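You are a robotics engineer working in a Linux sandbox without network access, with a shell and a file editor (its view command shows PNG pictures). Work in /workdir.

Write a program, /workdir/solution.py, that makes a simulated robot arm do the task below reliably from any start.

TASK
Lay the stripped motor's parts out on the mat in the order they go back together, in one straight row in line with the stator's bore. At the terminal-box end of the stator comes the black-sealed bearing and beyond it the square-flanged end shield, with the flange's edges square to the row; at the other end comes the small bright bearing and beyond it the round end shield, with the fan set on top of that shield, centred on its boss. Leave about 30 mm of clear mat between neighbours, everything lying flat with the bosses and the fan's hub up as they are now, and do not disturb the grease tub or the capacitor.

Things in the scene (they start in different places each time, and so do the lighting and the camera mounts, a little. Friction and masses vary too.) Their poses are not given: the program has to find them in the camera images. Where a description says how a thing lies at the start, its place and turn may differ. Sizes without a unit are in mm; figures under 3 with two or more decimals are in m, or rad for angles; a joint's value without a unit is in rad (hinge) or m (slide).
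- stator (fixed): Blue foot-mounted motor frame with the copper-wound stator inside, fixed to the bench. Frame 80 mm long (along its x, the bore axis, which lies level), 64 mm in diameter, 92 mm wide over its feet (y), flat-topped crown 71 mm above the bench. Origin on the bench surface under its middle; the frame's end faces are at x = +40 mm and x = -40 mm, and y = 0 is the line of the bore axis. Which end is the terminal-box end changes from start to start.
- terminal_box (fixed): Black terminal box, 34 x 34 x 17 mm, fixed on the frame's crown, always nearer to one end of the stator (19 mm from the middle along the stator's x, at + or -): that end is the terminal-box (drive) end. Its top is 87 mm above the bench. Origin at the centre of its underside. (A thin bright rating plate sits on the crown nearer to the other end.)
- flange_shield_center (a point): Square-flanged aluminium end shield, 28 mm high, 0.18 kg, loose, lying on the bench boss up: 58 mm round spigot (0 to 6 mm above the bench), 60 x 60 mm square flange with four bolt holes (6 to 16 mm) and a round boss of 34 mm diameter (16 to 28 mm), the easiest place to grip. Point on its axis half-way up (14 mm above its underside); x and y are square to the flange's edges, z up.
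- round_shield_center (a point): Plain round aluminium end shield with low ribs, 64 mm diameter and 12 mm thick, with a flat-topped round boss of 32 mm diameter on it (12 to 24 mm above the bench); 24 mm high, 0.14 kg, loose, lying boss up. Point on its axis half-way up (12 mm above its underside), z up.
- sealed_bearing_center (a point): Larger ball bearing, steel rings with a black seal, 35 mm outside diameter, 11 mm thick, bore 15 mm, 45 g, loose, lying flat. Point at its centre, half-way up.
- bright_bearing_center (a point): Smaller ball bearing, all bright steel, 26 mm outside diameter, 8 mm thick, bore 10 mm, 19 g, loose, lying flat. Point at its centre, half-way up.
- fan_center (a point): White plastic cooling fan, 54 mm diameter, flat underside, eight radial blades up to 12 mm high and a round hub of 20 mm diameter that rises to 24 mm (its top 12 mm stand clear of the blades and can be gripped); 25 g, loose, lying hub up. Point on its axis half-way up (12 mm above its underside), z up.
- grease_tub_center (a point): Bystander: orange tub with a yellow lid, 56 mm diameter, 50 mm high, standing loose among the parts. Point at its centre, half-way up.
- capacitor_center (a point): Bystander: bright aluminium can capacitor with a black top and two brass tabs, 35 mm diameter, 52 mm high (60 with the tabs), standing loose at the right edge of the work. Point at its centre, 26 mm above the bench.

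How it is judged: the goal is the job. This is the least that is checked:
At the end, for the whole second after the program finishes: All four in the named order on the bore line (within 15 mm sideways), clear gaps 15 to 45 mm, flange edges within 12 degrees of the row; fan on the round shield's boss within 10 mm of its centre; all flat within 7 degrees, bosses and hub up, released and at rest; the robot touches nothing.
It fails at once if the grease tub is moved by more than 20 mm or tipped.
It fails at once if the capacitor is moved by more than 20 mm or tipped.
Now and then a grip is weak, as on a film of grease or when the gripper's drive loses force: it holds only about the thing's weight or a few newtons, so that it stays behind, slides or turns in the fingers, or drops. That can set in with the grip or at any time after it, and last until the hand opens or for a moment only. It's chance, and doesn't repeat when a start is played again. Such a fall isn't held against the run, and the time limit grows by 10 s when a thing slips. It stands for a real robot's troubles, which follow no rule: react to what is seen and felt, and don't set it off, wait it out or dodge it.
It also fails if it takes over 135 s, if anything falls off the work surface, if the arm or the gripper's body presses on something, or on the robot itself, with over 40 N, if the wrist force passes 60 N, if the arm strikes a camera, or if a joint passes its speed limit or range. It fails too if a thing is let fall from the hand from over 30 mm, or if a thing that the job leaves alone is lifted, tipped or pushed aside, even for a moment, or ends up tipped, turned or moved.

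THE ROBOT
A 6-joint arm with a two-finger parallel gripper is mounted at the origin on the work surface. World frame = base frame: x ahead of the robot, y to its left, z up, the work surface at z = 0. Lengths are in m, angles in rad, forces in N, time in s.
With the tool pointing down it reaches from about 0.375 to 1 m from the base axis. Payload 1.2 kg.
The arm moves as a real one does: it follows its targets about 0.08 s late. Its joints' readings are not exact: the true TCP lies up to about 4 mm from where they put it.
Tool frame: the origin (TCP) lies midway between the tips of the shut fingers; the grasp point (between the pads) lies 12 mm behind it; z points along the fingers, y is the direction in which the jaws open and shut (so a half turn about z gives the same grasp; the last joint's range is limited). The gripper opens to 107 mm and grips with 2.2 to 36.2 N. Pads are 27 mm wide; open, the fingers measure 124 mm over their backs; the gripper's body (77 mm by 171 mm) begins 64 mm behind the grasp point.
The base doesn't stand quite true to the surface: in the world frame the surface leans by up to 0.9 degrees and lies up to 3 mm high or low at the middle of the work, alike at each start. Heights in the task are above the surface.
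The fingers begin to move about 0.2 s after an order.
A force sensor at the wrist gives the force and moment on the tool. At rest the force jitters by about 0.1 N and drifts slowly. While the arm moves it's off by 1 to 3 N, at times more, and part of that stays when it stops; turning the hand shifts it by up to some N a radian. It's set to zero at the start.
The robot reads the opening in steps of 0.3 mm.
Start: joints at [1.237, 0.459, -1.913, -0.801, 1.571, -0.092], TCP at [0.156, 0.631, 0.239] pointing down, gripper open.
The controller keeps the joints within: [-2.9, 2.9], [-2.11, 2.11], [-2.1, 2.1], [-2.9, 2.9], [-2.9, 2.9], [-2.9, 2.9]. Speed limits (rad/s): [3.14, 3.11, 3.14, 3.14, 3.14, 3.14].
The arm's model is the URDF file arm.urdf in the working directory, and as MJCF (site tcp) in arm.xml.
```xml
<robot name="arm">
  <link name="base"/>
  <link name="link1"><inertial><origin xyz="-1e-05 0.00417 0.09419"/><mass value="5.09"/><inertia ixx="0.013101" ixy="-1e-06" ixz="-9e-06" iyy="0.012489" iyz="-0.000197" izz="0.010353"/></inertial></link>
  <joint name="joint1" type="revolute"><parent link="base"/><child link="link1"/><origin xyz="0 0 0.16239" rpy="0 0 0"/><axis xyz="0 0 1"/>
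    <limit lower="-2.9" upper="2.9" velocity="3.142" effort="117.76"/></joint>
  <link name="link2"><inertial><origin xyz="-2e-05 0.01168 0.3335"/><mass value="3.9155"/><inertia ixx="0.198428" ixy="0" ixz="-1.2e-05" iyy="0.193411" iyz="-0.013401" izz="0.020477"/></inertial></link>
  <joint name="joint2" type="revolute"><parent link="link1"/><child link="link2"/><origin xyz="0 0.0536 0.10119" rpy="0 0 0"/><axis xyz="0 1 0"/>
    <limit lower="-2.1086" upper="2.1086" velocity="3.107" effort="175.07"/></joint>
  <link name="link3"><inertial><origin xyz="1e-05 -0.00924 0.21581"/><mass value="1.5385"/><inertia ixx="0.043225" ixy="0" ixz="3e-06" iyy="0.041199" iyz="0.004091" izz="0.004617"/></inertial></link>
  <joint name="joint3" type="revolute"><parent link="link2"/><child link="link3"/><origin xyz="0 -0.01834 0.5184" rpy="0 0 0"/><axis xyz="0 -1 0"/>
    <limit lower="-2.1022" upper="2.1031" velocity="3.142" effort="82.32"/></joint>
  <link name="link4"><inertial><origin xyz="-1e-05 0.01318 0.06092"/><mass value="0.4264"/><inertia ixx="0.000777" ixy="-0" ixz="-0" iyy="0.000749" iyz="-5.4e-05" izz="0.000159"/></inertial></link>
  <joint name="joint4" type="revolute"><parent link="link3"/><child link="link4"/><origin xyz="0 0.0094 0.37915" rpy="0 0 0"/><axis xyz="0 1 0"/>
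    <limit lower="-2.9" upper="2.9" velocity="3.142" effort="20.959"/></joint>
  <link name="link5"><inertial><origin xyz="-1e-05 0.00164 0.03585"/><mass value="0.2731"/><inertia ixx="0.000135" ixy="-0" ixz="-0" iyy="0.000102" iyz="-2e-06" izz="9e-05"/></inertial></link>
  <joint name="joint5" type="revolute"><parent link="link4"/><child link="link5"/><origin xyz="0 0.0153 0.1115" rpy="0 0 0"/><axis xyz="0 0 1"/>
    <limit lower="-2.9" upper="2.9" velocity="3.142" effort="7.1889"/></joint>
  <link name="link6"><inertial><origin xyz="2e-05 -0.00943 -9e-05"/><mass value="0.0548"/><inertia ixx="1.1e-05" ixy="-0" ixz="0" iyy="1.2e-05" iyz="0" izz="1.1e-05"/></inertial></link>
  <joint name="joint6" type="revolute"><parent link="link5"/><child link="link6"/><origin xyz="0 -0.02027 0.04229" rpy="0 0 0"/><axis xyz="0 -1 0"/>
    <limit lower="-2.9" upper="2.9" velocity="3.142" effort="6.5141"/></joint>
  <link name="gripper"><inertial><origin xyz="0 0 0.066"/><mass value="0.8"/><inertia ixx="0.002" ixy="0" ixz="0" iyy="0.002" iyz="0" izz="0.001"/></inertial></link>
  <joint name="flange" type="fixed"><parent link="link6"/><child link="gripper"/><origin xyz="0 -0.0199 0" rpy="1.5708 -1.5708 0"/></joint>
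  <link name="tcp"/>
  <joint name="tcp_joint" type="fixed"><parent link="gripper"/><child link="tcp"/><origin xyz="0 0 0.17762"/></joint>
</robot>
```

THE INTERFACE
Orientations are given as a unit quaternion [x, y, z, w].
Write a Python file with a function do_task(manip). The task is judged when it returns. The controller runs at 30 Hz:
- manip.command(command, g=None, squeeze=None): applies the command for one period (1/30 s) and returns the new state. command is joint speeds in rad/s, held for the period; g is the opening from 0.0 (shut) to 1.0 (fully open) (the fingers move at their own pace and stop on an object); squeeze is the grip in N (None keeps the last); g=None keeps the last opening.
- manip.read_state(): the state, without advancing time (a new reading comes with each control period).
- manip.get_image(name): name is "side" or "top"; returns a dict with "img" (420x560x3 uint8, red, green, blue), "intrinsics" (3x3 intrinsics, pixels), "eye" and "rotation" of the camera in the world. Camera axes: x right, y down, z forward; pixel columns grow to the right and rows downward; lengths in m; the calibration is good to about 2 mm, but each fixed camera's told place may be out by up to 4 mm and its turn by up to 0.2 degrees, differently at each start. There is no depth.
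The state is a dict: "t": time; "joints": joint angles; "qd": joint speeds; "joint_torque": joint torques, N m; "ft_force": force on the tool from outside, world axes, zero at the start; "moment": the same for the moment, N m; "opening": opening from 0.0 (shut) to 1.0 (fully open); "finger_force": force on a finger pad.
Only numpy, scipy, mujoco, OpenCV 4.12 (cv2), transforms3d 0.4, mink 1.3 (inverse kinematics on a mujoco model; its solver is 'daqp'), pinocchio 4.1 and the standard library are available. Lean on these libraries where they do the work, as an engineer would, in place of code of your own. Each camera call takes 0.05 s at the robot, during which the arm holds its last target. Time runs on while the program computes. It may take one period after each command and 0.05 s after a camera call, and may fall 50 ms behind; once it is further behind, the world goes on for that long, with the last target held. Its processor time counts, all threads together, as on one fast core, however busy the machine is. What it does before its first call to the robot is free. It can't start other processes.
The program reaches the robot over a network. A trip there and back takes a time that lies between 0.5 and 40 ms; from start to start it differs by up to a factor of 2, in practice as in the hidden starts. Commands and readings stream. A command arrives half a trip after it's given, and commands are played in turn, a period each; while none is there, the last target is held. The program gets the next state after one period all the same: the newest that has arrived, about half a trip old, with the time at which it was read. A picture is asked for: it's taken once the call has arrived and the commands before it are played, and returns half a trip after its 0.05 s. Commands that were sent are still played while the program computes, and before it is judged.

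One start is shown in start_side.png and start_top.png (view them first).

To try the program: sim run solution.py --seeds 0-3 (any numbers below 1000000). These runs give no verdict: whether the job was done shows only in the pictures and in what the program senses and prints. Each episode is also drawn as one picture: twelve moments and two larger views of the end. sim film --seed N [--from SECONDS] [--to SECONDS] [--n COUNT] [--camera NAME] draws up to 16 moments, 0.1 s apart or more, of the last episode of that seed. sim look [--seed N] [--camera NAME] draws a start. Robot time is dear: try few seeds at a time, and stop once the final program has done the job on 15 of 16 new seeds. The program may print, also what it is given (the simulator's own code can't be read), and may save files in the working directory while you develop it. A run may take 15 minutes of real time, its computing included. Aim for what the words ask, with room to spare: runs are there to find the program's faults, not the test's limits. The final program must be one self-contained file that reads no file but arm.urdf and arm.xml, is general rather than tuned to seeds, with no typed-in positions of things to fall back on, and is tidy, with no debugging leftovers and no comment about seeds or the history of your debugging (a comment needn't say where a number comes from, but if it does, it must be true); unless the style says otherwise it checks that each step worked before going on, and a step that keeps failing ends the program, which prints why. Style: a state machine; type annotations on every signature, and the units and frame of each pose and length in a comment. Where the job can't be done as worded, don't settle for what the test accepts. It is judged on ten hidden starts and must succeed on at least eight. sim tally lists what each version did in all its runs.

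View /workdir/start_side.png

View /workdir/start_top.png

```bash
cd /workdir; ls -la; cat arm.xml; sim --help; sim run --help; sim look --help; nproc; python -V
```

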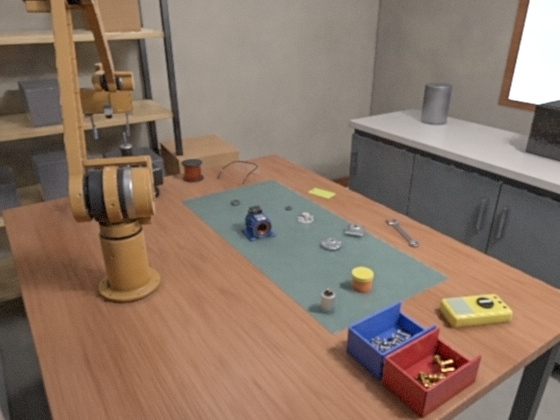

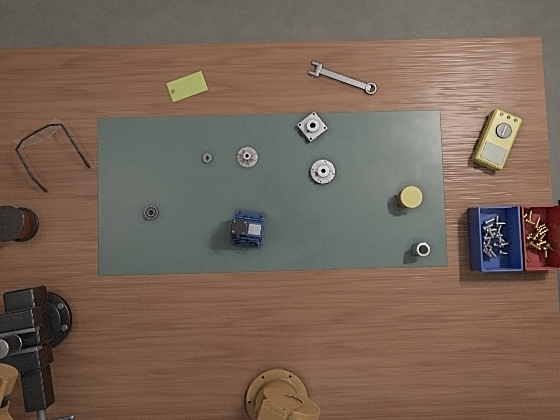

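```text
total 652
drwxr-xr-x  3 agent agent   4096 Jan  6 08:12 .
drwxr-xr-x 23 root  root    4096 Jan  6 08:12 ..
-rw-r--r--  1 agent agent   3038 Jan  1  1970 arm.urdf
-rw-r--r--  1 agent agent   2074 Jan  1  1970 arm.xml
drwxr-xr-x  2 agent agent   4096 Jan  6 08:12 pics
-rw-r--r--  1 agent agent 317875 Jan  1  1970 start_side.png
-rw-r--r--  1 agent agent 326893 Jan  1  1970 start_top.png
<mujoco model="arm">
  <compiler angle="radian" eulerseq="XYZ"/>
  <worldbody>
    <body name="link1" pos="0 0 0.16239" euler="0 0 0">
      <joint name="joint1" axis="0 0 1" range="-2.9 2.9" armature="2.62"/>
      <inertial pos="-1e-05 0.00417 0.09419" mass="5.09" fullinertia="0.013101 0.012489 0.010353 -1e-06 -9e-06 -0.000197"/>
      <body name="link2" pos="0 0.0536 0.10119" euler="0 0 0">
        <joint name="joint2" axis="0 1 0" range="-2.1086 2.1086" armature="6.61"/>
        <inertial pos="-2e-05 0.01168 0.3335" mass="3.9155" fullinertia="0.198428 0.193411 0.020477 0 -1.2e-05 -0.013401"/>
        <body name="link3" pos="0 -0.01834 0.5184" euler="0 0 0">
          <joint name="joint3" axis="0 -1 0" range="-2.1022 2.1031" armature="0.94"/>
          <inertial pos="1e-05 -0.00924 0.21581" mass="1.5385" fullinertia="0.043225 0.041199 0.004617 0 3e-06 0.004091"/>
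          <body name="link4" pos="0 0.0094 0.37915" euler="0 0 0">
            <joint name="joint4" axis="0 1 0" range="-2.9 2.9" armature="0.122"/>
            <inertial pos="-1e-05 0.01318 0.06092" mass="0.4264" fullinertia="0.000777 0.000749 0.000159 -0 -0 -5.4e-05"/>
            <body name="link5" pos="0 0.0153 0.1115" euler="0 0 0">
              <joint name="joint5" axis="0 0 1" range="-2.9 2.9" armature="0.0224"/>
              <inertial pos="-1e-05 0.00164 0.03585" mass="0.2731" fullinertia="0.000135 0.000102 9e-05 -0 -0 -2e-06"/>
              <body name="link6" pos="0 -0.02027 0.04229" euler="0 0 0">
                <joint name="joint6" axis="0 -1 0" range="-2.9 2.9" armature="0.013"/>
                <inertial pos="2e-05 -0.00943 -9e-05" mass="0.0548" fullinertia="1.1e-05 1.2e-05 1.1e-05 -0 0 0"/>
                <body name="gripper" pos="0 -0.0199 0" euler="1.5708 -1.5708 0">
                  <inertial pos="0 0 0.066" mass="0.8" diaginertia="0.002 0.002 0.001"/>
                  <site name="tcp" pos="0 0 0.17762"/>
                </body>
              </body>
            </body>
          </body>
        </body>
      </body>
    </body>
  </worldbody>
</mujoco>usage: sim [-h] {run,look,film,tally} ...

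positional arguments:
  {run,look,film,tally}

options:
  -h, --help            show this help message and exit
usage: sim run [-h] [--seeds SEEDS] [--film] program

positional arguments:
  program

options:
  -h, --help     show this help message and exit
  --seeds SEEDS
  --film
usage: sim look [-h] [--seed SEED] [--camera CAMERA]

options:
  -h, --help       show this help message and exit
  --seed SEED
  --camera CAMERA
4
Python 3.13.15
```

```bash
cd /workdir; for s in 1 2 3; do sim look --seed $s --camera top; done; sim look --seed 4; ls pics; sim film --help; sim tally
```

```text
picture: /workdir/pics/look_1.png
picture: /workdir/pics/look_2.png
picture: /workdir/pics/look_3.png
picture: /workdir/pics/look_4.png
look_1.png
look_2.png
look_3.png
look_4.png
usage: sim film [-h] [--seed SEED] [--from START] [--to STOP] [--n N]
                [--camera CAMERA]

options:
  -h, --help       show this help message and exit
  --seed SEED
  --from START
  --to STOP
  --n N
  --camera CAMERA
no runs yet
```

View /workdir/pics/look_1.png

View /workdir/pics/look_4.png

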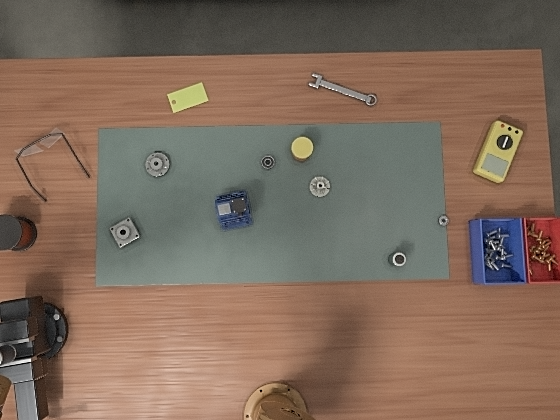

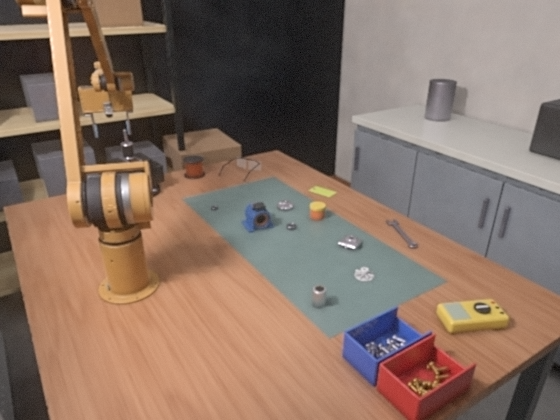

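```bash
cd /workdir; mkdir -p dev data; cat > dev/cap.py <<'E'
import pickle, os, time, numpy as np
def do_task(manip):
    out={'top':[manip.get_image('top') for _ in range(4)],'side':[manip.get_image('side') for _ in range(2)]}
    s=manip.read_state(); print(s)
    for k in out:
        d=out[k][0]; print(k,d['intrinsics'],d['eye'],d['rotation'])
    n=len(os.listdir('/workdir/data'))
    pickle.dump(out,open('/workdir/data/c_%d.pkl'%time.time_ns(),'wb'))
E
time sim run dev/cap.py --seeds 0-5; ls data pics
for s in $(seq 4 27); do sim look --seed $s --camera top >/dev/null; done
python -c "
import cv2,numpy as np
ims=[cv2.imread(f'pics/look_{s}.png')[90:310,60:500] for s in range(4,28)]
cv2.imwrite('pics/sheet.png',np.vstack([np.hstack(ims[i:i+4]) for i in range(0,24,4)]))"
```

View /workdir/pics/sheet.png

```text
seed 0: ran (1.61 s)
  peaks (forces smoothed over 0.04 s; joint_speed as a share of its limit): {'wrist_N': 0.01, 'joint_speed': 0.0}
  printed:
    {'t': 0.3083, 'joints': array([ 1.23656782,  0.45852579, -1.91292085, -0.80002263,  1.57082127,
           -0.09241691]), 'qd': array([-1.81449342e-03,  3.63467573e-04,  4.87036103e-04, -4.96252355e-03,
           -1.56957017e-03,  9.03363921e-05]), 'joint_torque': array([-1.36346508e-02, -2.31610055e+01,  8.97874840e+00, -1.95506922e+00,
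           -1.68786640e-02,  1.40952376e-02]), 'ft_force': array([ 0.0919909 , -0.06977961, -0.06249684]), 'moment': array([ 0.00266077, -0.00109063, -0.0016793 ]), 'finger_force': 0.0, 'opening': 1.0011052828774825}
    top [[468.89464743   0.         277.41848445]
     [  0.         468.89464743 209.34751745]
     [  0.           0.           1.        ]] [ 0.40804646 -0.01221814  1.20862752] [-0.70440497  0.70832569 -0.03509705  0.02926712]
    side [[447.94886185   0.         284.8021002 ]
     [  0.         447.94886185 218.28461738]
     [  0.           0.           1.        ]] [-0.20841214 -1.05566617  0.7092675 ] [ 0.81382559 -0.25092006  0.16074396 -0.49888718]
seed 1: ran (1.62 s)
  peaks (forces smoothed over 0.04 s; joint_speed as a share of its limit): {'wrist_N': 0.01, 'joint_speed': 0.0}
  printed:
    {'t': 0.3167, 'joints': array([ 1.236597  ,  0.45849698, -1.91291045, -0.80002947,  1.57078999,
           -0.09239688]), 'qd': array([-1.17836360e-03,  7.02059757e-05, -1.99911677e-03,  7.00383925e-04,
           -3.93769818e-04, -2.32290594e-03]), 'joint_torque': array([-1.67246114e-02, -2.31724889e+01,  8.99786988e+00, -1.94532659e+00,
           -4.31844352e-03,  2.84258286e-03]), 'ft_force': array([-0.02252428, -0.01409134,  0.06880047]), 'moment': array([ 0.00375926, -0.00507218,  0.00424199]), 'finger_force': 0.0, 'opening': 1.0011052828774825}
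    top [[468.89464743   0.         277.41848445]
     [  0.         468.89464743 209.34751745]
     [  0.           0.           1.        ]] [ 0.39306309 -0.00226995  1.23125043] [-0.6991323   0.7132204  -0.03740697  0.03363632]
    side [[447.94886185   0.         284.8021002 ]
     [  0.         447.94886185 218.28461738]
     [  0.           0.           1.        ]] [-0.20887057 -1.04104779  0.72336241] [ 0.81183393 -0.26646893  0.14972524 -0.49749606]
seed 2: ran (1.62 s)
  peaks (forces smoothed over 0.04 s; joint_speed as a share of its limit): {'wrist_N': 0.01, 'joint_speed': 0.0}
  printed:
    {'t': 0.3167, 'joints': array([ 1.23659701,  0.45850445, -1.91289619, -0.80004122,  1.57079403,
           -0.09238881]), 'qd': array([ 3.89383703e-03, -9.04873786e-04,  1.55309526e-04,  2.68252073e-03,
            3.20367595e-04,  9.55295111e-05]), 'joint_torque': array([-3.24493556e-02, -2.31688991e+01,  8.98487450e+00, -1.95581481e+00,
            5.75654245e-03, -3.49470189e-04]), 'ft_force': array([ 0.07422275, -0.11647945, -0.07728089]), 'moment': array([ 0.00692538,  0.00033305, -0.00076851]), 'finger_force': 0.0, 'opening': 1.0011052828774825}
    top [[468.89464743   0.         277.41848445]
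     [  0.         468.89464743 209.34751745]
     [  0.           0.           1.        ]] [0.40274574 0.0156592  1.23420093] [ 0.7120236  -0.70037414  0.0447132  -0.02234261]
    side [[447.94886185   0.         284.8021002 ]
     [  0.         447.94886185 218.28461738]
     [  0.           0.           1.        ]] [-0.21310401 -1.03822516  0.74475862] [ 0.81772129 -0.25956865  0.1621483  -0.48750788]
seed 3: ran (1.62 s)
  peaks (forces smoothed over 0.04 s; joint_speed as a share of its limit): {'wrist_N': 0.01, 'joint_speed': 0.0}
  printed:
    {'t': 0.3167, 'joints': array([ 1.23656243,  0.45852518, -1.91290605, -0.80003022,  1.57079657,
           -0.09240972]), 'qd': array([ 1.11434042e-03, -3.35437015e-03,  1.73324415e-04,  8.66004791e-05,
            3.22987126e-03, -1.13599620e-03]), 'joint_torque': array([-5.62613978e-03, -2.31753805e+01,  8.97700967e+00, -1.97305430e+00,
            1.05035770e-02, -1.05853196e-02]), 'ft_force': array([-0.21232506,  0.09016829,  0.00960552]), 'moment': array([-2.39256735e-04,  7.14659965e-06, -8.04333816e-04]), 'finger_force': 0.0, 'opening': 1.0011052828774825}
    top [[468.89464743   0.         277.41848445]
     [  0.         468.89464743 209.34751745]
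     [  0.           0.           1.        ]] [ 0.41601114 -0.00125567  1.23560204] [ 0.71486328 -0.69848944  0.02154628 -0.02487478]
    side [[447.94886185   0.         284.8021002 ]
     [  0.         447.94886185 218.28461738]
     [  0.           0.           1.        ]] [-0.22882167 -1.03373073  0.70893737] [ 0.81173243 -0.25644272  0.16510052 -0.49806568]
seed 4: ran (1.62 s)
  peaks (forces smoothed over 0.04 s; joint_speed as a share of its limit): {'wrist_N': 0.01, 'joint_speed': 0.0}
  printed:
    {'t': 0.3167, 'joints': array([ 1.23659654,  0.4585082 , -1.91290799, -0.80003931,  1.57079884,
           -0.09238671]), 'qd': array([ 3.63457235e-03,  7.52410536e-04, -2.95382373e-04, -5.55774611e-05,
            1.12229872e-03,  2.69598154e-04]), 'joint_torque': array([-9.74487329e-03, -2.31565403e+01,  8.98771039e+00, -1.94748963e+00,
           -7.30614206e-03,  1.81166762e-02]), 'ft_force': array([0.05449653, 0.02807119, 0.20505702]), 'moment': array([-0.00473914,  0.00953992, -0.00204198]), 'finger_force': 0.0, 'opening': 1.0011052828774825}
    top [[468.89464743   0.         277.41848445]
     [  0.         468.89464743 209.34751745]
     [  0.           0.           1.        ]] [ 0.39371835 -0.01505767  1.23558587] [ 0.7106741  -0.70159188  0.03337097 -0.03996922]
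    side [[447.94886185   0.         284.8021002 ]
     [  0.         447.94886185 218.28461738]
     [  0.           0.           1.        ]] [-0.19311341 -1.06741838  0.73796765] [ 0.82091874 -0.24292105  0.14818257 -0.49509971]
seed 5: ran (1.62 s)
  peaks (forces smoothed over 0.04 s; joint_speed as a share of its limit): {'wrist_N': 0.01, 'joint_speed': 0.0}
  printed:
    {'t': 0.3167, 'joints': array([ 1.23658789,  0.45848094, -1.91290636, -0.80002549,  1.57080899,
           -0.0923955 ]), 'qd': array([-4.17691586e-03, -1.62282842e-03, -6.37915499e-04,  1.14042228e-03,
           -7.61170790e-05,  5.12464916e-04]), 'joint_torque': array([-4.96827782e-02, -2.31533074e+01,  8.96628317e+00, -1.96419703e+00,
           -1.22320128e-03,  8.69862131e-03]), 'ft_force': array([ 0.07106993, -0.10949833,  0.00411195]), 'moment': array([-0.00025878,  0.00154917,  0.00141004]), 'finger_force': 0.0, 'opening': 1.0011052828774825}
    top [[468.89464743   0.         277.41848445]
     [  0.         468.89464743 209.34751745]
     [  0.           0.           1.        ]] [0.40195904 0.01017571 1.22250738] [-0.70151239  0.71126334 -0.0387648   0.02195723]
    side [[447.94886185   0.         284.8021002 ]
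     [  0.         447.94886185 218.28461738]
     [  0.           0.           1.        ]] [-0.22473567 -1.04413757  0.72775004] [ 0.80719857 -0.26799759  0.1532752  -0.50310484]
6 run
data:
c_1799223266880088169.pkl
c_1799223266886537583.pkl
c_1799223266997012122.pkl
c_1799223267588201475.pkl
c_1799223268544807009.pkl
c_1799223269126883936.pkl

pics:
look_1.png
look_2.png
look_3.png
look_4.png

real	0m4.760s
user	0m0.021s
sys	0m0.008s
```

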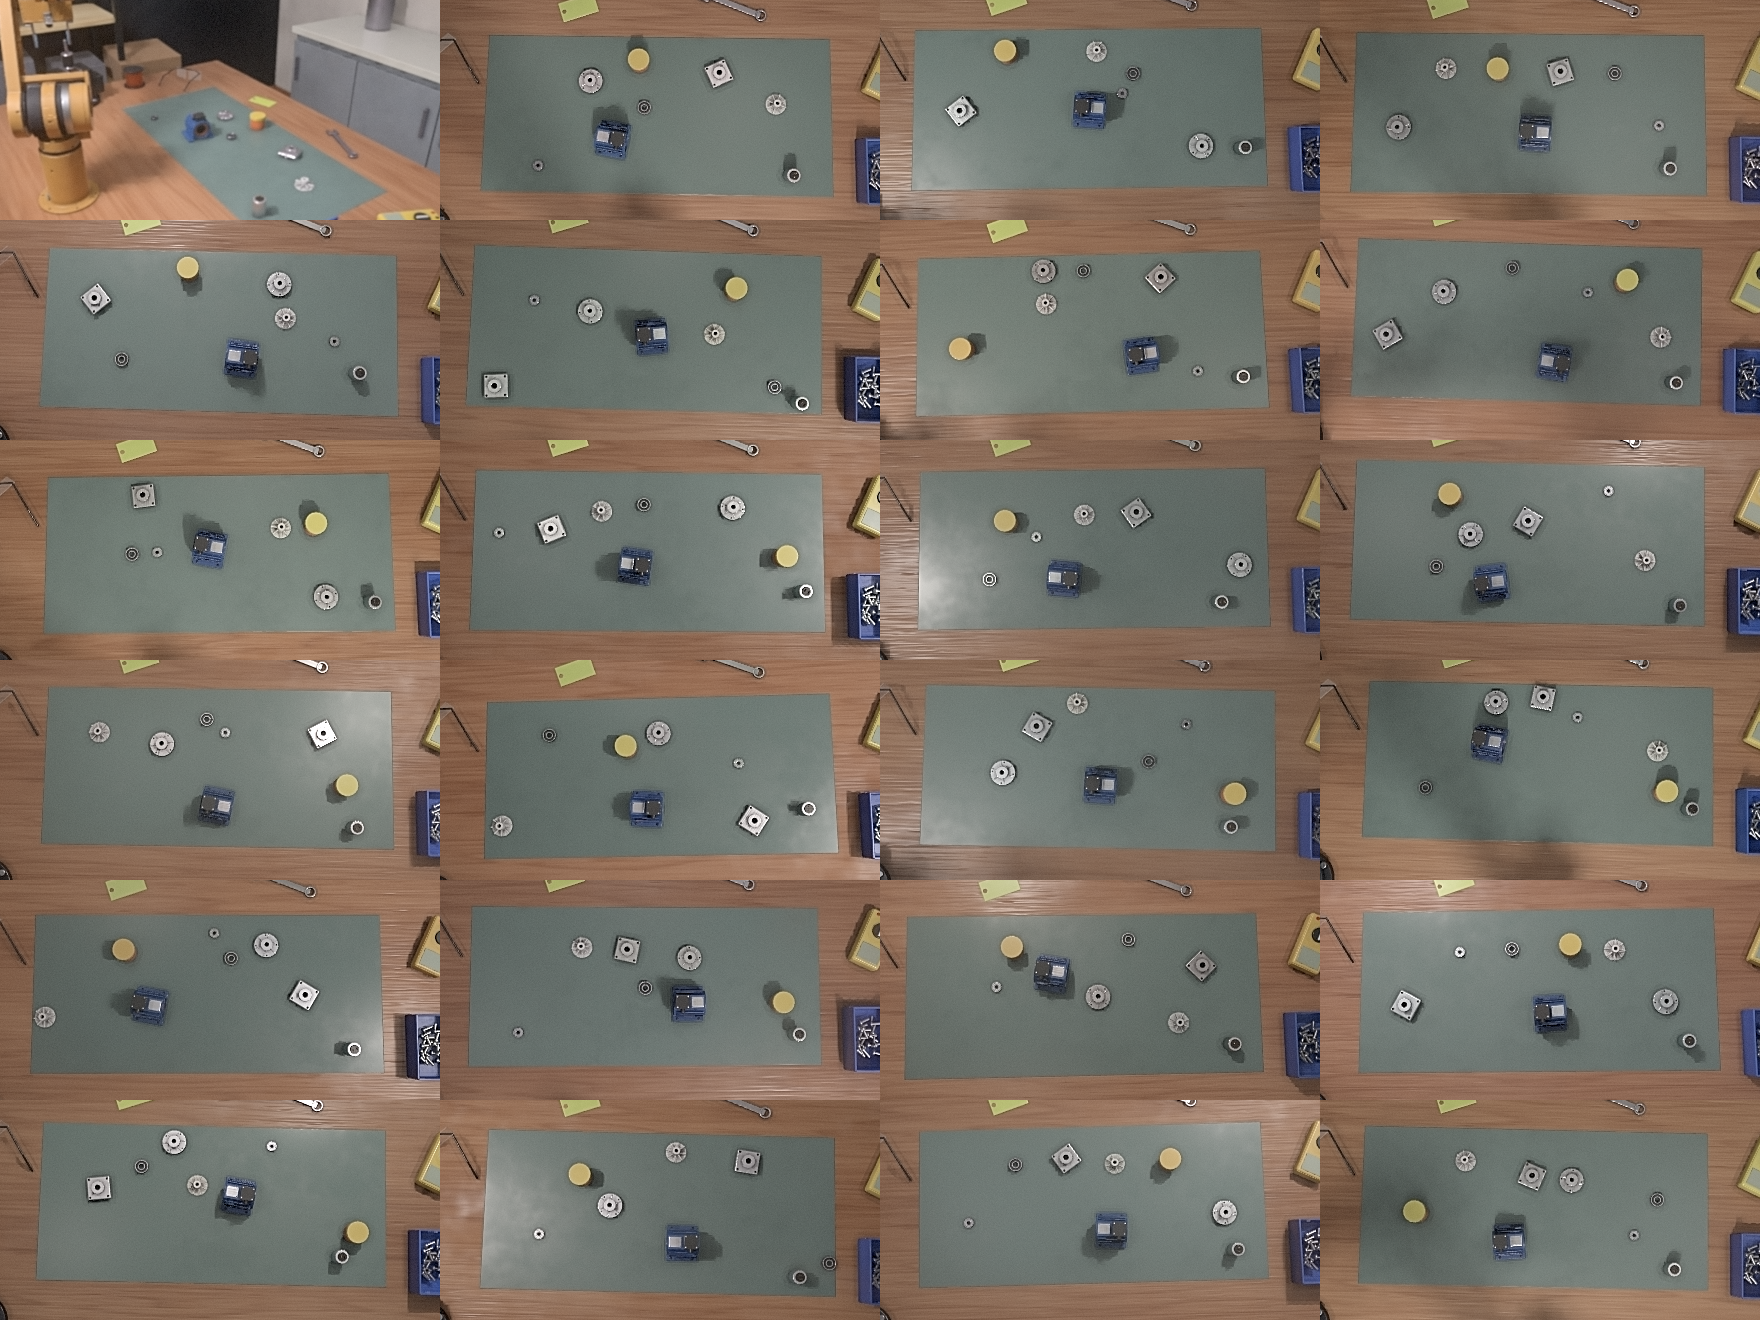

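```bash
cd /workdir; sed -i 's/print(s)//; /for k in out/,+1d; s/s=manip.read_state(); //' dev/cap.py; sim run dev/cap.py --seeds 6-39 | tail -2; cat > dev/zoom.py <<'E'
import pickle,glob,cv2,numpy as np
from scipy.spatial.transform import Rotation as R
fs=sorted(glob.glob('data/c_*.pkl'))
def rect(d,img,z,res=0.001):
    xs=np.arange(0.86,0.32,-res); ys=np.arange(0.52,-0.52,-res)
    X,Y=np.meshgrid(xs,ys,indexing='ij')
    P=np.stack([X,Y,0*X+z],-1)-d['eye']
    C=P@R.from_quat(d['rotation']).as_matrix()
    uv=C@d['intrinsics'].T; uv=(uv[...,:2]/uv[...,2:]).astype(np.float32)
    return cv2.remap(img,uv[...,0],uv[...,1],cv2.INTER_CUBIC)
o=[]
for f in fs[:4]:
    D=pickle.load(open(f,'rb')); a=np.array([d['img'] for d in D['top']]).astype(float)
    print(a.std(0).mean(), a.mean((1,2,3)))
    o.append(rect(D['top'][0],a.mean(0).astype(np.uint8),0.0)[...,::-1])
cv2.imwrite('pics/z.png',np.vstack([np.hstack(o[:2]),np.hstack(o[2:])]))
E
python dev/zoom.py
```

View /workdir/pics/z.png

```text
  peaks (forces smoothed over 0.04 s; joint_speed as a share of its limit): {'wrist_N': 0.01, 'joint_speed': 0.0}
34 run
1.8204725757178435 [109.11869331 109.11206066 109.11697279 109.11797052]
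1.9490444870584145 [99.77337018 99.77566468 99.77271117 99.77318311]
1.9084826564022621 [103.59215561 103.58909297 103.58715278 103.5862911 ]
1.84760718497382 [106.96097931 106.95943311 106.96094671 106.95904904]
```

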